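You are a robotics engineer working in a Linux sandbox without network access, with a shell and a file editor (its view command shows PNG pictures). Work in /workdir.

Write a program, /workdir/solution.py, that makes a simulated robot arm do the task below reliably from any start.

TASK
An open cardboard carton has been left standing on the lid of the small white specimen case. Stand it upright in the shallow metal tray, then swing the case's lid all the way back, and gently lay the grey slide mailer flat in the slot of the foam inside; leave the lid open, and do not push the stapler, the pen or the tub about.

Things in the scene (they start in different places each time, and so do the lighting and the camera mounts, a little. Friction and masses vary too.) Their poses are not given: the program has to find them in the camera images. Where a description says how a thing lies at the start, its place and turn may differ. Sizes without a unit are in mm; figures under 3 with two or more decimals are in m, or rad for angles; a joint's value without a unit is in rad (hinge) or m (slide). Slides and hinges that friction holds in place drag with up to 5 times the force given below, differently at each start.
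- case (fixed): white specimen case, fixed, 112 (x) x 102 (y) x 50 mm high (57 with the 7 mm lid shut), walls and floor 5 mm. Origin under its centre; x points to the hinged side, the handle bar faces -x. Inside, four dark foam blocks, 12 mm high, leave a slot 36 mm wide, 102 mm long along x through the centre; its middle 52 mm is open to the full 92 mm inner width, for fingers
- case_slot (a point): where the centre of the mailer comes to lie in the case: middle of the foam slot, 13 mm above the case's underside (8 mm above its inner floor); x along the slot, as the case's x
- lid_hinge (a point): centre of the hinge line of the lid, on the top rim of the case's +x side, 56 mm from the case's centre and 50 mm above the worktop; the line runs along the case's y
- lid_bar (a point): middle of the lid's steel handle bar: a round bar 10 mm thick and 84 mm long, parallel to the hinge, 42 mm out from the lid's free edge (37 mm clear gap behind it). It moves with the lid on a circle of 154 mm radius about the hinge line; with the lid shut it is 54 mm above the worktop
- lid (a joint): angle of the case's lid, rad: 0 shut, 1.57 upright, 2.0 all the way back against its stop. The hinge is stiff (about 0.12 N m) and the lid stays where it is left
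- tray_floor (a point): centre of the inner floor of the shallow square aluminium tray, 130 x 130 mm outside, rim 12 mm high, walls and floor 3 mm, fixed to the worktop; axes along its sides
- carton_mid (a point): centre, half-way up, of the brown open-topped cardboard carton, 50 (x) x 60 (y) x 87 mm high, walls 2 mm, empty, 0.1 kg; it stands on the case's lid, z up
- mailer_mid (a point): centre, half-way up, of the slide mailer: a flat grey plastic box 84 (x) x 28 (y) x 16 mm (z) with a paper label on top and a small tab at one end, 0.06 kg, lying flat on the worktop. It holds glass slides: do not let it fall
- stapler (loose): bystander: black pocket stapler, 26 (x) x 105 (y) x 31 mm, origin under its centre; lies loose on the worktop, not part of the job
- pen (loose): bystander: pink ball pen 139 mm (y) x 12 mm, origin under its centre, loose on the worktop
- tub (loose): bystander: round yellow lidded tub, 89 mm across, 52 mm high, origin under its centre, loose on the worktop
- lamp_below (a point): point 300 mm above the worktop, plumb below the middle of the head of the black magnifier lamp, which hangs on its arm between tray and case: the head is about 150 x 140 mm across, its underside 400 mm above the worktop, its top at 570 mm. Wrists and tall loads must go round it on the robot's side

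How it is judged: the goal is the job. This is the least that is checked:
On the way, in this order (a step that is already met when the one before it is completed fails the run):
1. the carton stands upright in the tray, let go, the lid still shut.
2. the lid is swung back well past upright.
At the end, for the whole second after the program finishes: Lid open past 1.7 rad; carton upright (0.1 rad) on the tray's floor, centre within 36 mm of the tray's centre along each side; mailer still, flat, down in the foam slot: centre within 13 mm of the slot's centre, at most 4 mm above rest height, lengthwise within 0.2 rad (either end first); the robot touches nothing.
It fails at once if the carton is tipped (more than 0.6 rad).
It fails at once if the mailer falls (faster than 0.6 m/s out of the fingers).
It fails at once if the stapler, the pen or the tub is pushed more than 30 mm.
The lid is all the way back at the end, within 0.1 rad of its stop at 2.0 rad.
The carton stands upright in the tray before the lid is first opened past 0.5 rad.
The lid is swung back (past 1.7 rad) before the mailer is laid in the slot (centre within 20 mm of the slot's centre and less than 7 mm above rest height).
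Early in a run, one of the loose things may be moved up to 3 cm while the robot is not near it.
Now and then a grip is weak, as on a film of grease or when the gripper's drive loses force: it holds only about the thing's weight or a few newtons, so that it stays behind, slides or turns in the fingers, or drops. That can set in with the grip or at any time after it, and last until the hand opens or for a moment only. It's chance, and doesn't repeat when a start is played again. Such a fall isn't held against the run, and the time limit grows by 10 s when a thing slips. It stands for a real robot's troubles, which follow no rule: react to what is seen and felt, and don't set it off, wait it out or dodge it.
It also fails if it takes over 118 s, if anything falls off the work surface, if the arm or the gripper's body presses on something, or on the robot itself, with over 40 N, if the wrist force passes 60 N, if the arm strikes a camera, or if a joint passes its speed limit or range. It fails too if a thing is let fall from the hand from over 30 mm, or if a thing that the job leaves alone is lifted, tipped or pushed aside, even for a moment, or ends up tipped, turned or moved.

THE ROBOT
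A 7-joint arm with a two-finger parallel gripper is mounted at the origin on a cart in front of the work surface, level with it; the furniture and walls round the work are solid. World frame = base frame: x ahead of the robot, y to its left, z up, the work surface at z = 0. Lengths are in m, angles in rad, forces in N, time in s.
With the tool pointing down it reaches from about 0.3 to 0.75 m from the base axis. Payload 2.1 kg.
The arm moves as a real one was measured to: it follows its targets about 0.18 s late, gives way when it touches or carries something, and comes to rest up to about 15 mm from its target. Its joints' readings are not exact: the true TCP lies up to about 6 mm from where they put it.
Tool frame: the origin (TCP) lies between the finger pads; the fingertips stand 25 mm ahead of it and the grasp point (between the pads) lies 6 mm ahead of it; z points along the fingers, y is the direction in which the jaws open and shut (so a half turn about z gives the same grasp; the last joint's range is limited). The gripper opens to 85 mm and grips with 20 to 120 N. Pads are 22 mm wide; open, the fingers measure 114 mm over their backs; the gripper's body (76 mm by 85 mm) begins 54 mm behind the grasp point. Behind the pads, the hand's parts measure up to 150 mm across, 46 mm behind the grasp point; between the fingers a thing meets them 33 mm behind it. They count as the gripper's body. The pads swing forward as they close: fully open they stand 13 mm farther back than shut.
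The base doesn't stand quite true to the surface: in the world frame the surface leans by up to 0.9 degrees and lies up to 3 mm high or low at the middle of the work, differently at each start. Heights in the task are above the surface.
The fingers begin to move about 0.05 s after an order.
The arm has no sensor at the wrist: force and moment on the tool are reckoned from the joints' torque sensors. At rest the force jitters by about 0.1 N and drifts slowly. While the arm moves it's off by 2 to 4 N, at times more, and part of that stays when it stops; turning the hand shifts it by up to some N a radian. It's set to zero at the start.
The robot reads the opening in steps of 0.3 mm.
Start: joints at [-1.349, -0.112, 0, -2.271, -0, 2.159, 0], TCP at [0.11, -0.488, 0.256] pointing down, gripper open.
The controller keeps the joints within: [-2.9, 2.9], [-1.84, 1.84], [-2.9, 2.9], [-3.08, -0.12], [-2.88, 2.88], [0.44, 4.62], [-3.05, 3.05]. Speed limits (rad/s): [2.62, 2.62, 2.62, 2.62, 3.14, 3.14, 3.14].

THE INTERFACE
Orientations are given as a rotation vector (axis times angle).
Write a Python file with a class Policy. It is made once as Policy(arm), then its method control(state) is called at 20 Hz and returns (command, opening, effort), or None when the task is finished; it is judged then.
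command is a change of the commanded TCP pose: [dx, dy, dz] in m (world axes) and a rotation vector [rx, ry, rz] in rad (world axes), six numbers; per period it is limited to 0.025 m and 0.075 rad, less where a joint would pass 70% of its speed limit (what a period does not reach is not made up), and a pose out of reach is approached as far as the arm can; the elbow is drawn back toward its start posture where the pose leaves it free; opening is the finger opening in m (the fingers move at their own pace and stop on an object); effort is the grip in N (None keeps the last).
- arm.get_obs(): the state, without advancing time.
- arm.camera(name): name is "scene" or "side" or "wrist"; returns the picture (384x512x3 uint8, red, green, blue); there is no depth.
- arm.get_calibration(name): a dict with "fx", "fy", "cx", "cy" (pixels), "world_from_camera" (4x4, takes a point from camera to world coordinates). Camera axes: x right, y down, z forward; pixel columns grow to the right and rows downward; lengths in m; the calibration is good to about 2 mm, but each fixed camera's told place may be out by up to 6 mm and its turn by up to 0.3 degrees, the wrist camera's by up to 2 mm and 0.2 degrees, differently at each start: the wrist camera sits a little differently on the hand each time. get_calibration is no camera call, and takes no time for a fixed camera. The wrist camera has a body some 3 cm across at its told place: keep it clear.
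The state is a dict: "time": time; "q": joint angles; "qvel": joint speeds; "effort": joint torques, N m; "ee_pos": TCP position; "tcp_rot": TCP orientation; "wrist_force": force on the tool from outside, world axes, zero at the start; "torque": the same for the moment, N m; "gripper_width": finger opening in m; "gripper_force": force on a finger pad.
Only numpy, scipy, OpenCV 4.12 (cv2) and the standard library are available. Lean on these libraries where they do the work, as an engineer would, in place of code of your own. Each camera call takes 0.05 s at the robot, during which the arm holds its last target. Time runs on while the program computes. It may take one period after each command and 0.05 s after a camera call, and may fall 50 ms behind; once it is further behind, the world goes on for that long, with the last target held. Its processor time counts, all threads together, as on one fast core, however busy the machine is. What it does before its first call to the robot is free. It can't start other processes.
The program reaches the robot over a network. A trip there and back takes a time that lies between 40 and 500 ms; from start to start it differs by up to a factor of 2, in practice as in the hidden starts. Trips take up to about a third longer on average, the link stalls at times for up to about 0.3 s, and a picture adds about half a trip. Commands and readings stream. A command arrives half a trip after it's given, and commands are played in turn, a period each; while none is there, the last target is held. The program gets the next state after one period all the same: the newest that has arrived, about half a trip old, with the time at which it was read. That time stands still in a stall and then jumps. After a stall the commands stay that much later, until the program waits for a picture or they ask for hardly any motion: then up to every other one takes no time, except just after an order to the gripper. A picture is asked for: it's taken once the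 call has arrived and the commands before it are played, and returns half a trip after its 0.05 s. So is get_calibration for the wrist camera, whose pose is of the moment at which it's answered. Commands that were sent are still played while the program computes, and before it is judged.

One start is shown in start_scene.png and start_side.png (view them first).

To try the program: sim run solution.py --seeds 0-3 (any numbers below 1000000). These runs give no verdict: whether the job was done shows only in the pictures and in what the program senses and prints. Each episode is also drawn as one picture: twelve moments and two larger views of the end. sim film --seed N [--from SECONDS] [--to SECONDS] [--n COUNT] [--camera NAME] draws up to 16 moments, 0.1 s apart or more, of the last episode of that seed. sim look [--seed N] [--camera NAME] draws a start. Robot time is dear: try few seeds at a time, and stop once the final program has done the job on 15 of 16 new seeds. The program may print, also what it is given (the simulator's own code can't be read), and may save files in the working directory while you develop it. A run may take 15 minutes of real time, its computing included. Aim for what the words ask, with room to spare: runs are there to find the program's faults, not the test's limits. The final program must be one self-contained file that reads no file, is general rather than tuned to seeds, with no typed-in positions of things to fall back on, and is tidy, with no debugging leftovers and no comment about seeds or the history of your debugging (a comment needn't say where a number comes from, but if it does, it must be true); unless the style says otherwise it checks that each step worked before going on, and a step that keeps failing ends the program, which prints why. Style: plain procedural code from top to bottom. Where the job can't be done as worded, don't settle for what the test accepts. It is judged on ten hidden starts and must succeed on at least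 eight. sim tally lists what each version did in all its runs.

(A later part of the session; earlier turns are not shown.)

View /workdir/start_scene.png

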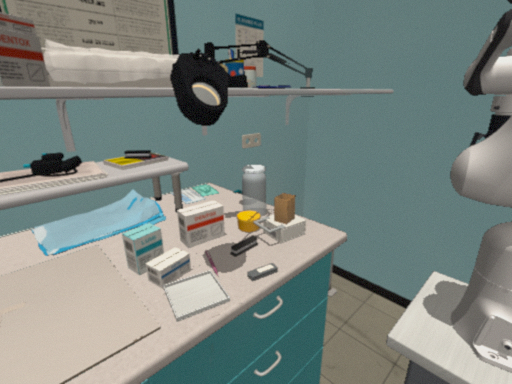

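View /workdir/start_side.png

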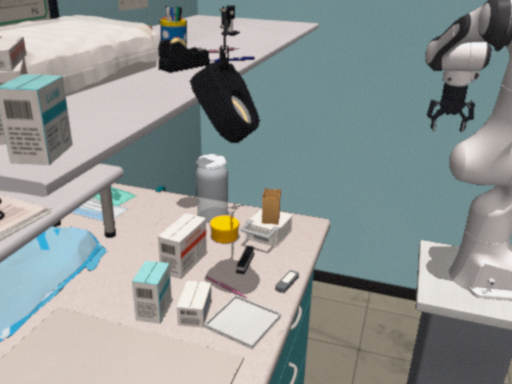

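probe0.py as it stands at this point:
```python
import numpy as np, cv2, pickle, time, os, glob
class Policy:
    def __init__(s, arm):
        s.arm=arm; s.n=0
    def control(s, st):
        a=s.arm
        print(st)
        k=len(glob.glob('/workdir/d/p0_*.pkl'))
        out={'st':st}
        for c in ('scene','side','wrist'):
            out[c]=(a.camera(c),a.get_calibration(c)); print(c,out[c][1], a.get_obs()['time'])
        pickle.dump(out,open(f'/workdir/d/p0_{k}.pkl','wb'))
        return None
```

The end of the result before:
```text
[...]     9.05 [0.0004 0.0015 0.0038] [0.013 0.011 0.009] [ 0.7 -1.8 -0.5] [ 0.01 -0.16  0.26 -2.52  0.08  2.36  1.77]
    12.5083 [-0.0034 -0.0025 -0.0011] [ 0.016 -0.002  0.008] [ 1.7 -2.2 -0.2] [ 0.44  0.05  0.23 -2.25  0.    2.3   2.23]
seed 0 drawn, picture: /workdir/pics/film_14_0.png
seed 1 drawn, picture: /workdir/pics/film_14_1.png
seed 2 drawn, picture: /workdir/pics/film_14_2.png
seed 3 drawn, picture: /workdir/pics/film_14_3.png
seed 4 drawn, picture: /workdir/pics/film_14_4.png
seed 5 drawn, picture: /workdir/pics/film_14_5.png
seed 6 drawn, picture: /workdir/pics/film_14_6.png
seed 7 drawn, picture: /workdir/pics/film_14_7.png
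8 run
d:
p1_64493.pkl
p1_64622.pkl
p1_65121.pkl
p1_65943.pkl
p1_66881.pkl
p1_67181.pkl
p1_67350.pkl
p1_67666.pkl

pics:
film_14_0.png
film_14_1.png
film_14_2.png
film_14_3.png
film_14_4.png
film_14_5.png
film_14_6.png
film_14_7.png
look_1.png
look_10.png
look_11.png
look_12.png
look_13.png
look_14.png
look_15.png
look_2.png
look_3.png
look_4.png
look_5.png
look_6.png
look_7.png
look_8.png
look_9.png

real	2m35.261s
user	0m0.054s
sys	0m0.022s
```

```bash
cd /workdir; cat > a.py <<'E'
import numpy as np, cv2, pickle,glob
np.set_printoptions(precision=4,suppress=True,linewidth=150)
fs=sorted(glob.glob('d/p1*'))
os_=[pickle.load(open(f,'rb')) for f in fs]
for j in (0,1):
  cv2.imwrite(f't{j}.png',np.vstack([np.hstack([o['w%d'%k][0] for k in range(3)]) for o in os_[4*j:4*j+4]])[...,::-1])
for st,p,r in os_[1]['log'][20::3]: print('%.2f'%st['time'],p,((st['ee_pos']-p)*1000).round(1),st['wrist_force'].round(1))
E
python3 a.py
```

View /workdir/t0.png

View /workdir/t1.png

```text
1.68 [ 0.3062 -0.3151  0.2665] [-117.3 -120.3   -8.1] [-1.5 -1.  -0.3]
1.83 [ 0.3378 -0.2872  0.268 ] [-110.2 -114.8   -6.7] [-1.3  0.2 -0.7]
2.02 [ 0.3623 -0.2656  0.2692] [-85.6 -91.   -4.6] [ 0.7  0.6 -2. ]
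2.12 [ 0.377  -0.2527  0.2699] [-76.3 -81.1  -3.9] [-0.5  0.  -2. ]
2.30 [ 0.3803 -0.2493  0.2699] [-43.7 -48.   -3.6] [ 0.1  0.8 -0.6]
2.48 [ 0.3849 -0.2393  0.2685] [-25.7 -30.1  -3.7] [ 0.8 -0.2 -1.3]
2.58 [ 0.3938 -0.2197  0.2659] [-27.4 -40.6  -0.7] [ 0.8 -0.5 -0.2]
2.77 [ 0.4059 -0.193   0.2622] [-31.  -57.6   4.7] [ 0.4 -0.2 -1.1]
2.92 [ 0.4201 -0.1619  0.258 ] [-40.9 -82.5   9.1] [ 0.5 -0.5 -0.8]
3.02 [ 0.435  -0.129   0.2535] [ -50.3 -106.6   13.6] [ 0.6 -1.7 -1.6]
3.19 [ 0.4495 -0.097   0.2491] [ -51.9 -115.9   17.7] [ 0.1 -1.5 -0.4]
3.35 [ 0.4625 -0.0686  0.2453] [ -49.9 -113.2   19.5] [ 0.1 -1.9 -0.3]
3.50 [ 0.4726 -0.0463  0.2422] [ -46.1 -101.7   18.6] [ 0.5  0.1 -0.6]
3.61 [ 0.4787 -0.0328  0.2404] [-42.6 -90.9  16.7] [ 0.3 -1.5 -2.2]
3.77 [ 0.48 -0.03  0.24] [-31.5 -58.4  10. ] [ 0.6 -1.4 -0.3]
3.96 [ 0.48 -0.03  0.24] [-20.3 -25.8   3.8] [-0.  -0.  -0.3]
4.05 [ 0.48 -0.03  0.24] [-15.4 -13.4   2.2] [ 0.3  0.8 -1.3]
4.25 [ 0.48 -0.03  0.24] [-8.7  1.8  0.1] [ 2.1 -0.4 -0.2]
4.42 [ 0.48 -0.03  0.24] [-7.4  2.6 -0.2] [-0.1 -0.2 -2.1]
4.54 [ 0.48 -0.03  0.24] [-7.3  1.3 -0.1] [ 0.5 -0.5 -0.3]
4.70 [ 0.48 -0.03  0.24] [-7.3  0.8  0. ] [-0.  -0.2 -0.4]
5.54 [ 0.4798 -0.0294  0.2397] [-7.2  1.1  0.2] [ 0.1 -0.8 -1. ]
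5.67 [ 0.4768 -0.0204  0.2362] [-4.2 -7.8  3.8] [ 0.1 -0.7 -0.8]
5.84 [ 0.4711 -0.0032  0.2293] [  1.5 -25.   10.7] [ 0.2 -0.7 -0.9]
5.98 [0.4635 0.0195 0.2202] [  9.1 -47.   19.7] [ 0.2 -0.7 -0.3]
6.14 [0.455 0.045 0.21 ] [ 18.1 -66.2  29. ] [ 1.  -1.3 -0.1]
6.26 [0.4465 0.0705 0.1998] [ 26.8 -82.   37.1] [ 1.  -1.  -1.1]
6.44 [0.4389 0.0932 0.1907] [ 30.1 -83.4  37.8] [ 1.2 -0.7 -0.5]
6.59 [0.4332 0.1104 0.1838] [ 28.8 -77.   33.9] [ 0.9 -1.1  0.2]
6.75 [0.4302 0.1194 0.1803] [ 22.6 -58.5  26. ] [ 0.3 -0.1 -0.3]
6.87 [0.43 0.12 0.18] [ 15.9 -40.1  19. ] [-0.4  1.4 -0.5]
7.03 [0.43 0.12 0.18] [  7.4 -17.9  10.6] [ 1.1 -0.8 -1.5]
7.19 [0.43 0.12 0.18] [ 2.2 -4.5  5.3] [ 1.1  0.8 -1.5]
7.33 [0.43 0.12 0.18] [0.4 0.5 3.4] [ 0.6 -1.2 -1.3]
7.47 [0.43 0.12 0.18] [0.4 0.7 3.4] [ 1.8 -1.5 -1.3]
7.59 [0.43 0.12 0.18] [0.7 0.1 3.7] [ 1.9 -0.  -1.1]
7.80 [0.43 0.12 0.18] [0.7 0.2 3.9] [ 2.1  0.6 -1.3]
8.60 [0.4299 0.1231 0.1803] [ 0.5 -1.6  3.5] [ 1.7 -0.1 -0.2]
8.76 [0.4292 0.1377 0.1817] [  1.2 -16.2   2.1] [ 1.6 -0.  -0.2]
8.90 [0.428  0.1616 0.184 ] [  2.4 -40.2  -0.2] [ 1.5 -0.1 -0.3]
9.02 [0.4266 0.1918 0.1868] [  3.7 -70.   -3. ] [ 0.8 -0.9 -0.4]
9.19 [0.425 0.225 0.19 ] [  3.5 -96.   -6.3] [ 1.2 -2.8  0.4]
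9.34 [0.4234 0.2582 0.1932] [   0.8 -112.9   -9.5] [ 2.4 -1.  -1.1]
9.45 [0.422  0.2884 0.196 ] [  -0.3 -125.5  -10.9] [ 0.9 -1.5 -0.6]
9.67 [0.4208 0.3123 0.1983] [  -1.2 -103.6   -8.2] [ 0.1 -1.9  0.4]
9.78 [0.4201 0.3269 0.1997] [ -1.9 -92.   -7.1] [ 0.5 -1.4 -0.6]
9.95 [0.42 0.33 0.2 ] [ -3.9 -59.8  -4.1] [ 0.7 -1.1 -0.8]
10.12 [0.42 0.33 0.2 ] [ -5.3 -30.3  -1.5] [ 1.8  0.3 -1.5]
10.27 [0.42 0.33 0.2 ] [ -5.8 -11.5  -0.3] [ 0.8 -1.3 -0.7]
10.40 [0.42 0.33 0.2 ] [-5.9 -2.7 -0.4] [ 0.7  0.9 -0.6]
10.56 [0.42 0.33 0.2 ] [-4.8 -1.2 -0.9] [ 0.2  0.4 -0.5]
10.71 [0.42 0.33 0.2 ] [-3.7 -2.3 -1. ] [ 0.8 -0.2  0.2]
10.83 [0.42 0.33 0.2 ] [-3.4 -2.6 -0.9] [0.3 0.1 0.5]
11.69 [0.4208 0.33   0.2   ] [-4.2 -2.5 -1.1] [-0.3  0.1 -0.7]
11.82 [0.425 0.33  0.2  ] [-8.4 -2.5 -1.1] [-0.1  0.1 -0.9]
11.99 [0.425 0.33  0.2  ] [-8.3 -2.5 -1.1] [-0.   0.1 -0.9]
12.13 [0.425 0.33  0.2  ] [-7.5 -2.6 -0.7] [-0.1  0.1 -0.8]
12.25 [0.425 0.33  0.2  ] [-5.5 -2.8 -0.3] [-0.4  0.8 -0.4]
12.44 [0.425 0.33  0.2  ] [-3.7 -2.9 -0.5] [-0.5  0.9 -0.4]
12.54 [0.4258 0.33   0.2   ] [-4.4 -2.7 -0.7] [ 0.2  0.5 -0.3]
12.73 [0.43 0.33 0.2 ] [-8.7 -2.5 -0.8] [ 0.2  0.7 -0.3]
12.84 [0.43 0.33 0.2 ] [-8.7 -2.5 -0.8] [ 0.6  0.8 -0.2]
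13.03 [0.43 0.33 0.2 ] [-8.3 -2.6 -0.7] [ 0.4  0.1 -0.2]
13.18 [0.43 0.33 0.2 ] [-5.8 -2.7 -0.2] [ 0.1  0.2 -0.1]
13.30 [0.43 0.33 0.2 ] [-4.2 -2.8 -0.3] [-0.2 -1.5 -1. ]
13.48 [0.4292 0.33   0.2   ] [-2.9 -2.6 -0.8] [-1.6 -0.2 -0.5]
13.63 [0.425 0.33  0.2  ] [ 1.2 -2.4 -0.8] [-1.1 -0.7 -0.5]
13.78 [0.425 0.33  0.2  ] [ 1.2 -2.4 -0.8] [-0.8 -0.4 -0.6]
13.93 [0.425 0.33  0.2  ] [ 1.1 -2.3 -0.8] [-1.  -0.7 -0.4]
14.07 [0.425 0.33  0.2  ] [ 0.  -1.4 -0.9] [-0.4  0.2 -0.6]
14.22 [0.425 0.33  0.2  ] [-0.8 -0.5 -1. ] [-0.   0.1 -0.2]
14.39 [0.4242 0.33   0.2   ] [ 0.  -0.5 -1. ] [ 0.1 -0.4 -0.3]
14.52 [0.42 0.33 0.2 ] [ 4.4 -0.7 -1. ] [ 0.2 -0.6 -0.1]
14.64 [0.42 0.33 0.2 ] [ 4.4 -0.8 -1. ] [ 0.1 -0.8 -0.5]
14.84 [0.42 0.33 0.2 ] [ 4.2 -0.7 -1.1] [ 0.4 -0.8 -0.4]
14.97 [0.42 0.33 0.2 ] [ 3.1  0.3 -1.2] [ 0.7 -0.4 -0.6]
15.14 [0.42 0.33 0.2 ] [ 2.2  1.3 -1.2] [-0.2 -0.6 -0.1]
15.22 [0.42   0.33   0.1992] [ 2.2  1.3 -0.5] [-0.1 -0.9 -0. ]
15.42 [0.42  0.33  0.195] [2.5 1.  3.8] [-0.2 -1.1 -0.5]
15.58 [0.42  0.33  0.195] [2.5 0.9 3.7] [-0.  -1.2 -0.6]
15.73 [0.42  0.33  0.195] [2.5 0.9 3.7] [ 0.3 -1.  -0.6]
15.86 [0.42  0.33  0.195] [2.4 0.9 3.4] [-0.5 -0.8 -0.3]
15.97 [0.42  0.33  0.195] [2.3 0.7 2.7] [ 0.2  0.7 -0.6]
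16.17 [0.42   0.33   0.1958] [2.2 0.6 1.4] [ 0.2  0.5 -0.5]
16.30 [0.42 0.33 0.2 ] [ 2.2  0.6 -2.8] [ 0.2  0.4 -0.3]
16.47 [0.42 0.33 0.2 ] [ 2.3  0.6 -2.9] [ 0.   0.4 -0.3]
16.64 [0.42 0.33 0.2 ] [ 2.3  0.6 -2.9] [ 0.1  0.7 -0.4]
16.73 [0.42 0.33 0.2 ] [ 2.3  0.6 -2.9] [ 0.1  0.7 -0.4]
16.94 [0.42 0.33 0.2 ] [ 2.3  0.5 -2.9] [ 0.2  0.4 -0.6]
```

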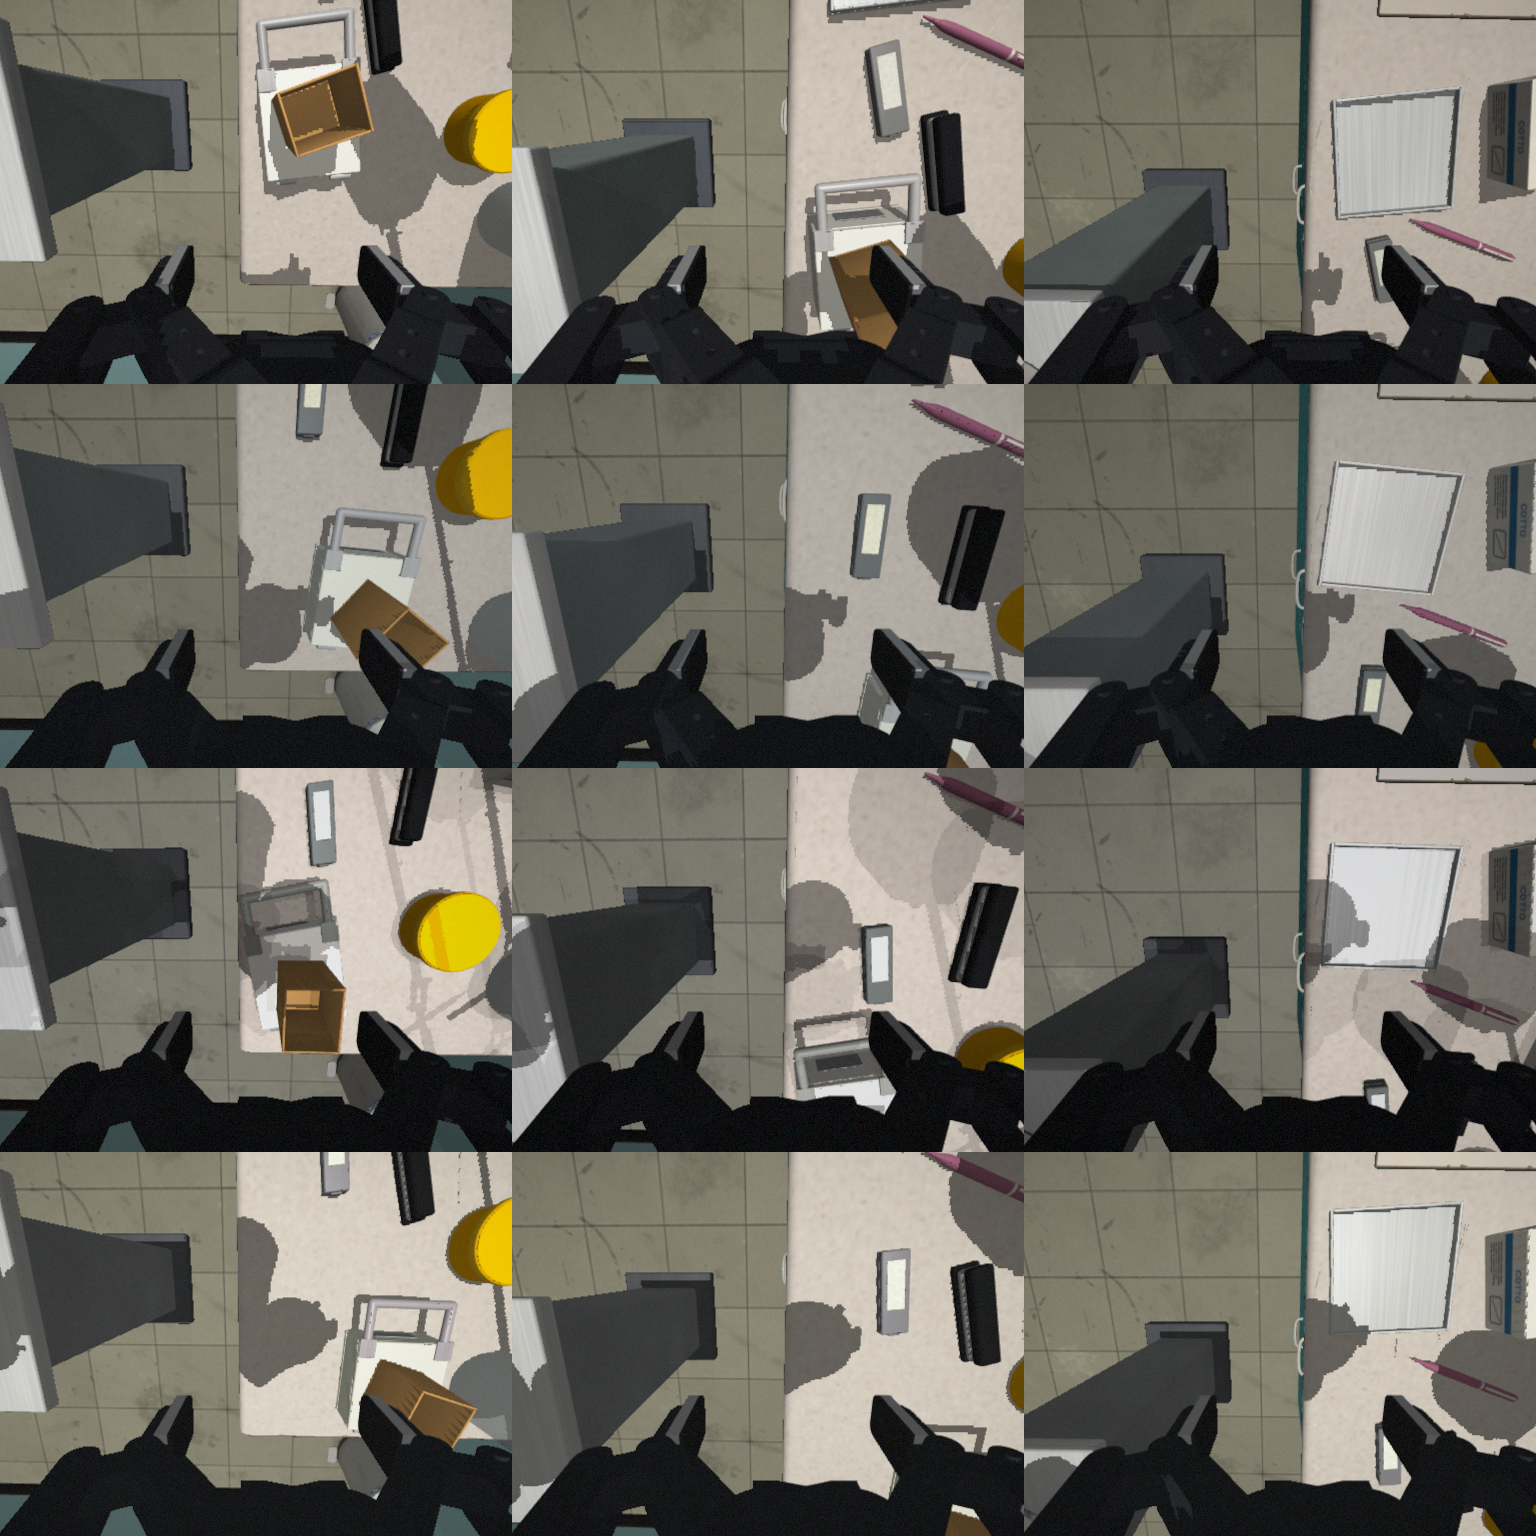

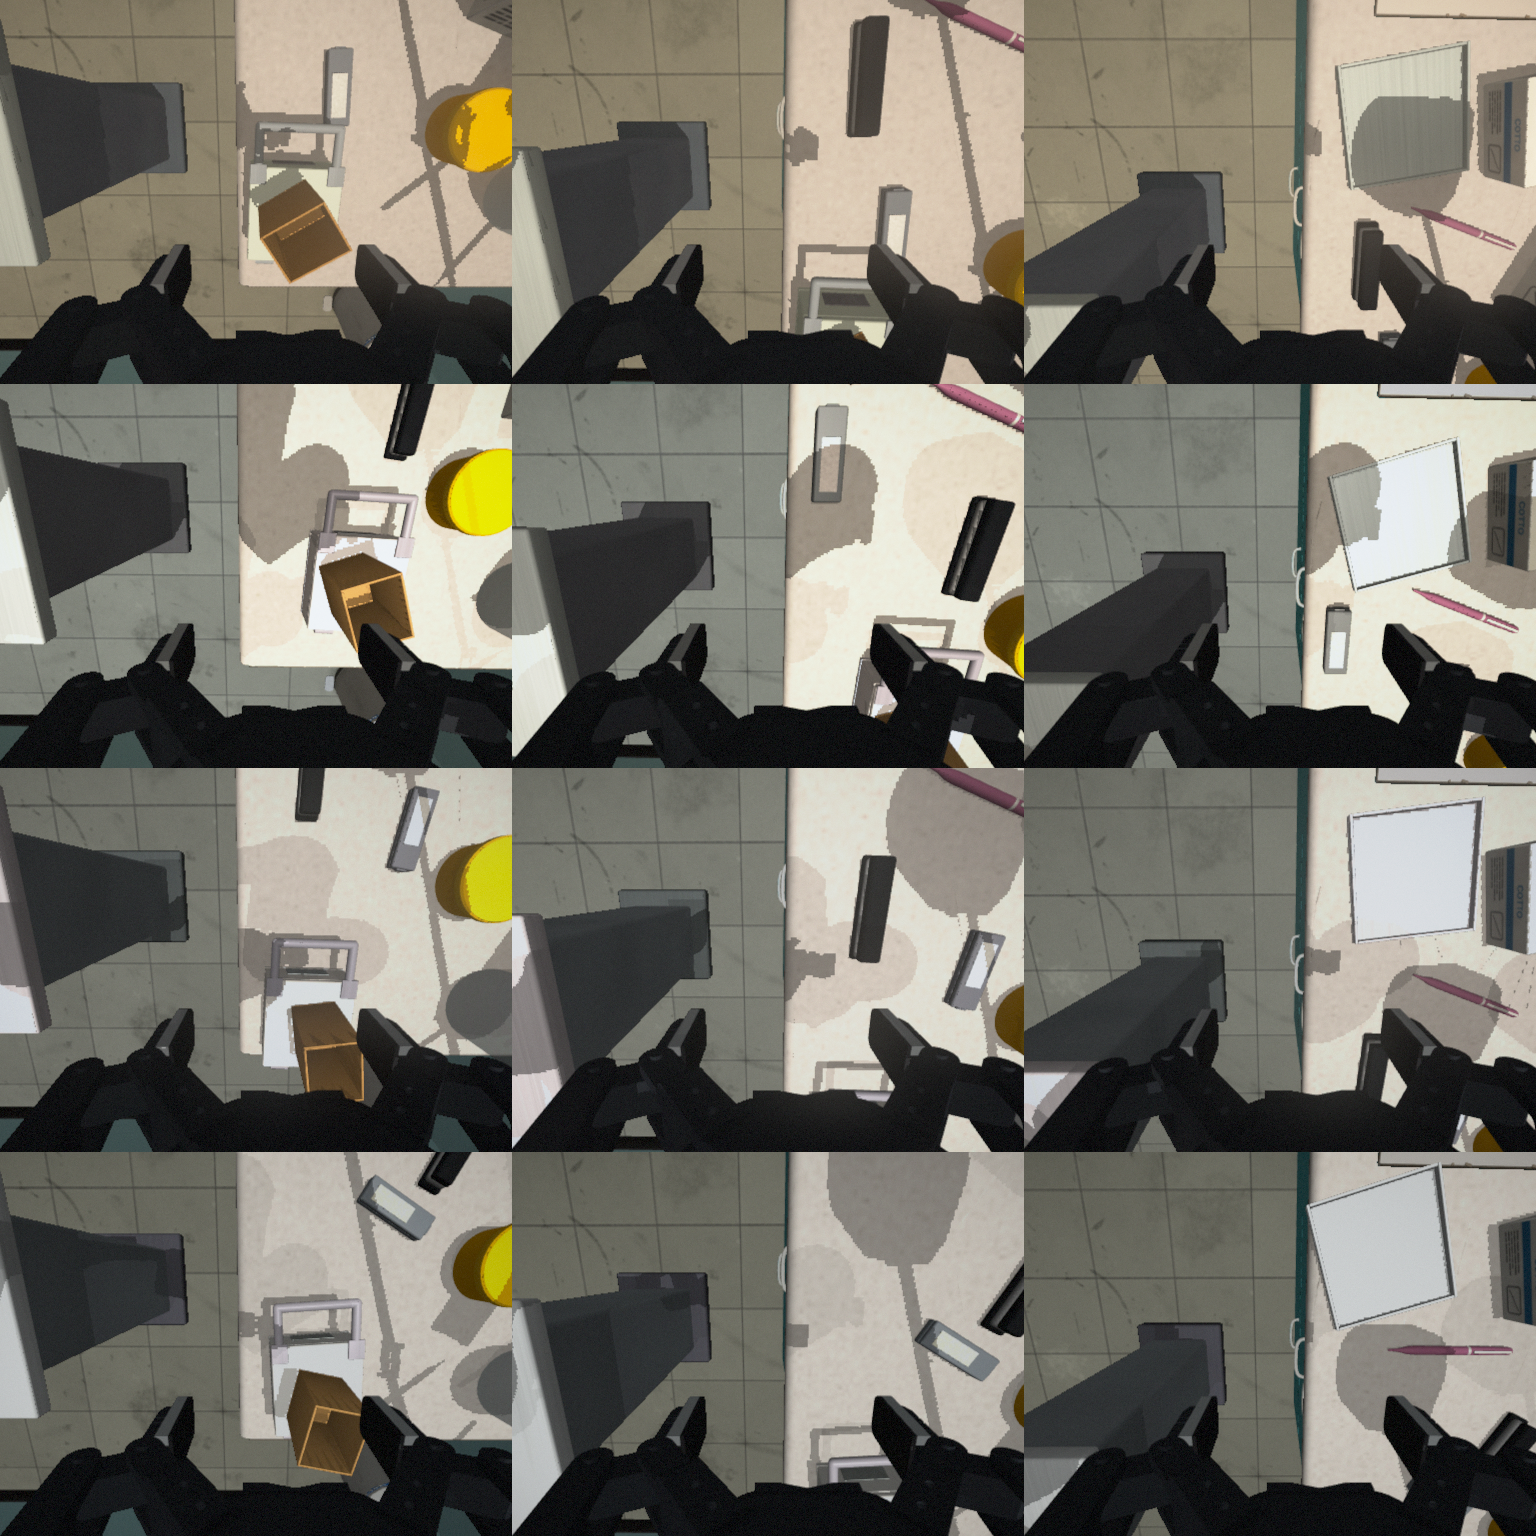

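```bash
cd /workdir; cat > a.py <<'E'
import numpy as np, cv2, pickle,glob
np.set_printoptions(precision=4,suppress=True,linewidth=150)
fs=sorted(glob.glob('d/p1*'))
O=[pickle.load(open(f,'rb')) for f in fs]
def crop(im,x,y,w=160,s=4): return cv2.resize(im[y:y+w,x:x+w],None,fx=s,fy=s,interpolation=cv2.INTER_CUBIC)
r1=np.hstack([crop(O[0]['w0'][0],235,0),crop(O[0]['w1'][0],280,140),crop(O[1]['w0'][0],290,110)])
r2=np.hstack([crop(O[0]['w1'][0],300,10),crop(O[1]['w1'][0],290,70),crop(O[0]['w2'][0],295,70)])
cv2.imwrite('t.png',np.vstack([r1,r2])[...,::-1])
from scipy import ndimage as ni
for o in O:
    A=np.zeros((3,3));b=np.zeros(3);rr=[]
    for c in('scene','side'):
        im,cal=o[c]; m=(cv2.blur(im,(3,3)).max(2)<55); m=ni.binary_fill_holes(m).astype('u1')
        dt=cv2.distanceTransform(m,cv2.DIST_L2,5); dt[192:]=0; v,u=np.nonzero(dt>0.85*dt.max()); u,v=u.mean(),v.mean(); rr.append((round(u),round(v),round(float(dt.max()))))
        W=cal['world_from_camera'];d=W[:3,:3]@[(u-cal['cx'])/cal['fx'],(v-cal['cy'])/cal['fy'],1];d/=np.linalg.norm(d)
        M=np.eye(3)-np.outer(d,d);A+=M;b+=M@W[:3,3]
    print('lamp',np.linalg.solve(A,b),rr)
    im=o['side'][0]; 
cv2.imwrite('t1.png',np.vstack([np.hstack([o[c][0][:,100:400] for o in O[k:k+4]]) for c in ('scene','side') for k in (0,4)])[...,::-1])
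E
python3 a.py
```

View /workdir/t.png

View /workdir/t1.png

View /workdir/pics/film_14_0.png

```text
lamp [0.6419 0.2604 0.4872] [(192, 79, 28), (223, 98, 25)]
lamp [0.6296 0.2571 0.4903] [(190, 80, 28), (217, 97, 25)]
lamp [0.6142 0.2642 0.4886] [(200, 92, 25), (227, 97, 24)]
lamp [0.6293 0.2715 0.4931] [(202, 81, 27), (224, 87, 25)]
lamp [0.6283 0.2646 0.49  ] [(212, 78, 27), (220, 93, 24)]
lamp [0.6171 0.2658 0.4933] [(212, 90, 27), (226, 88, 25)]
lamp [0.6318 0.2741 0.493 ] [(203, 79, 28), (228, 103, 24)]
lamp [0.6318 0.2748 0.4986] [(203, 87, 27), (222, 89, 25)]
```

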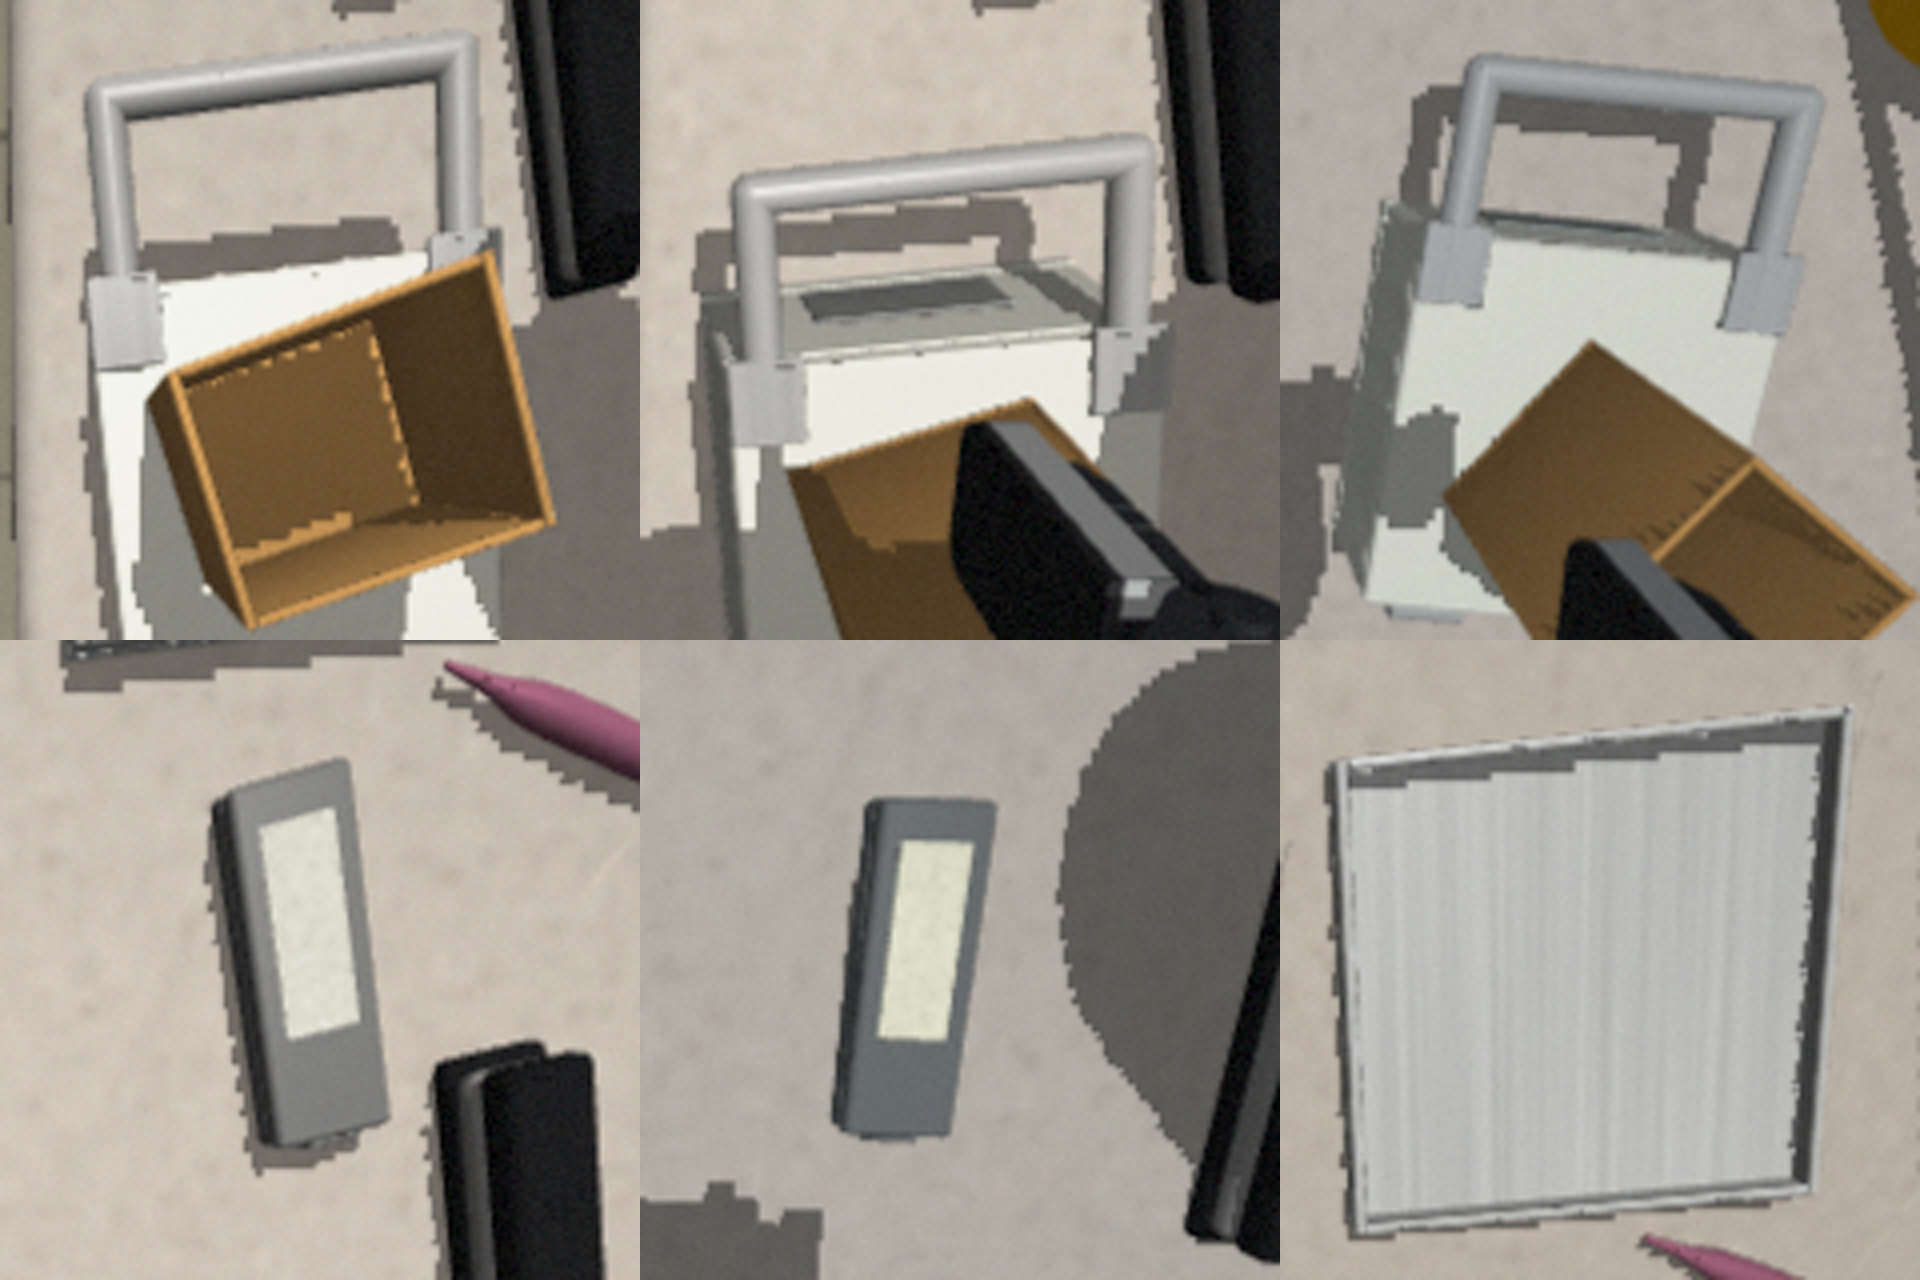

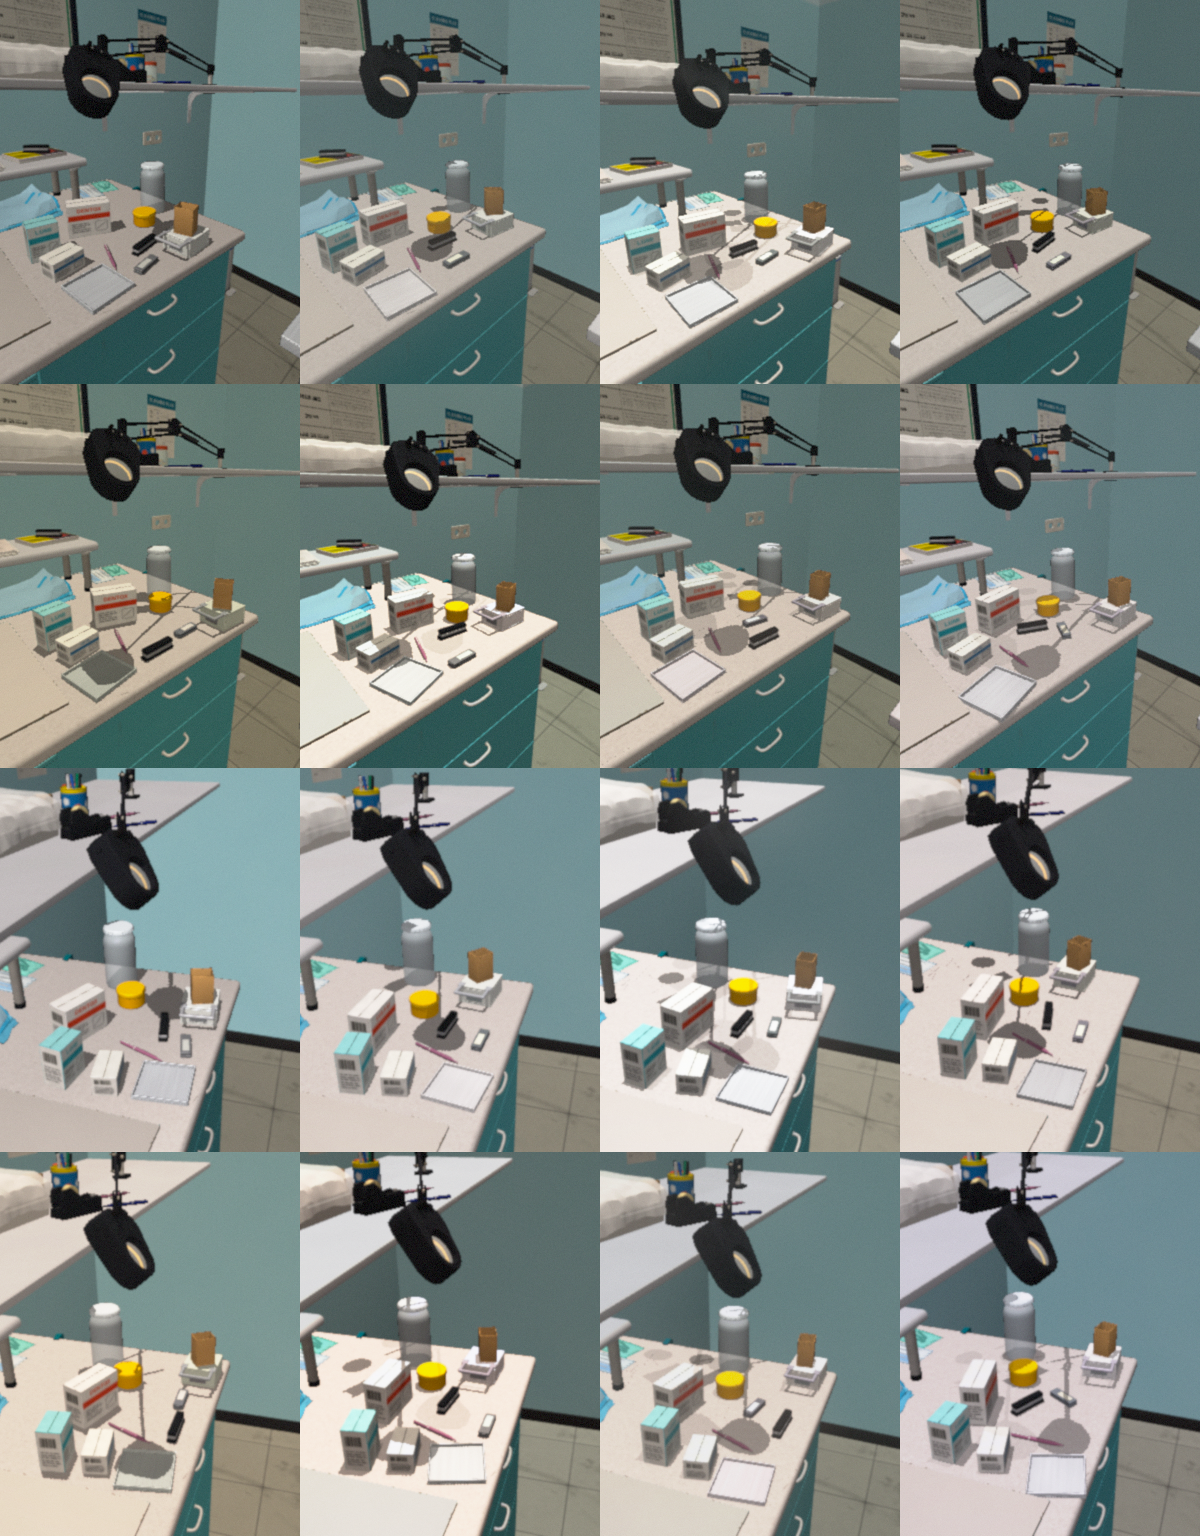

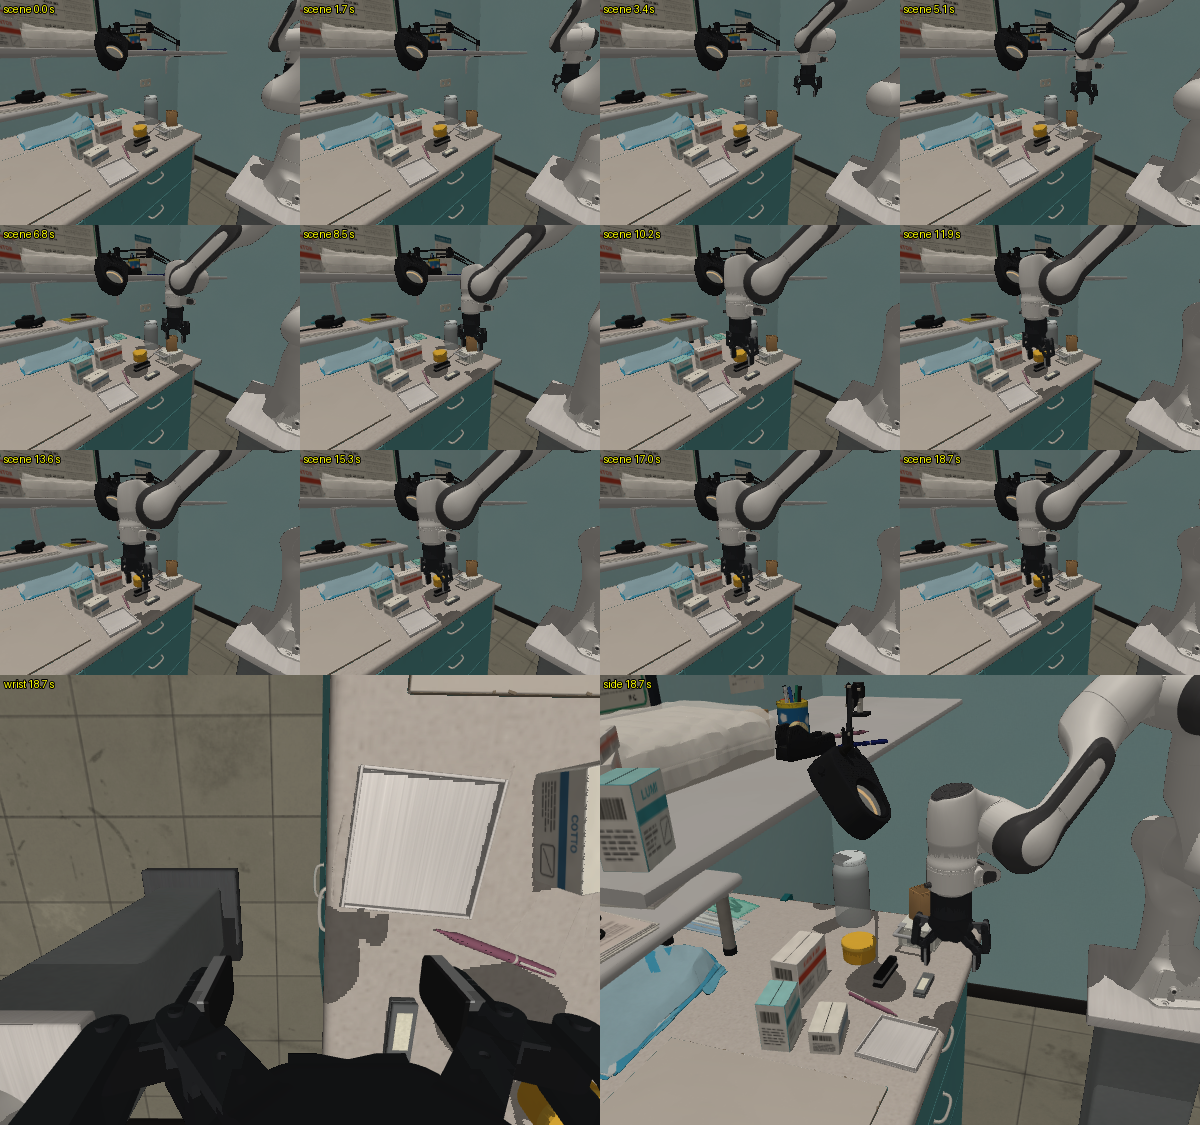

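```bash
cd /workdir; cat > probe0.py <<'E'
import pickle
class Policy:
    def __init__(s, arm): s.arm=arm
    def control(s, st):
        a=s.arm; out={c:(a.camera(c),a.get_calibration(c)) for c in ('scene','side')}
        k=int(out['scene'][1]['world_from_camera'][1,3]*1e5); print(k)
        pickle.dump(out,open(f'/workdir/d/p0_{k}.pkl','wb'))
E
sim run probe0.py --seeds 8-31 | grep -v peaks | tr -d '\n' | sed 's/ran//g;s/printed://g'
cat > a.py <<'E'
import numpy as np, cv2, pickle,glob
O=[pickle.load(open(f,'rb')) for f in sorted(glob.glob('d/p[01]*'))]
ims=[cv2.resize(o['side'][0][150:370,150:370],None,fx=1.1,fy=1.1,interpolation=cv2.INTER_CUBIC) for o in O]
cv2.imwrite('t.png',np.vstack([np.hstack(ims[k:k+8]) for k in range(0,32,8)])[...,::-1])
E
python3 a.py
```

View /workdir/t.png

```text
seed 8:  (2.2 s)      67010seed 9:  (2.15 s)      68465seed 10:  (2.18 s)      66860seed 11:  (2.57 s)      67609seed 12:  (2.09 s)      66852seed 13:  (2.36 s)      66617seed 14:  (1.99 s)      66812seed 15:  (2.46 s)      65800seed 16:  (2.38 s)      64790seed 17:  (2.35 s)      65146seed 18:  (2.32 s)      66155seed 19:  (2.06 s)      64169seed 20:  (2.42 s)      66161seed 21:  (2.36 s)      66471seed 22:  (2.3 s)      67660seed 23:  (2.14 s)      64864seed 24:  (2.16 s)      66386seed 25:  (2.1 s)      65078seed 26:  (2.42 s)      68308seed 27:  (2.61 s)      67939seed 28:  (2.41 s)      66990seed 29:  (2.28 s)      66733seed 30:  (2.37 s)      66913seed 31:  (2.6 s)      6433524 run
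```

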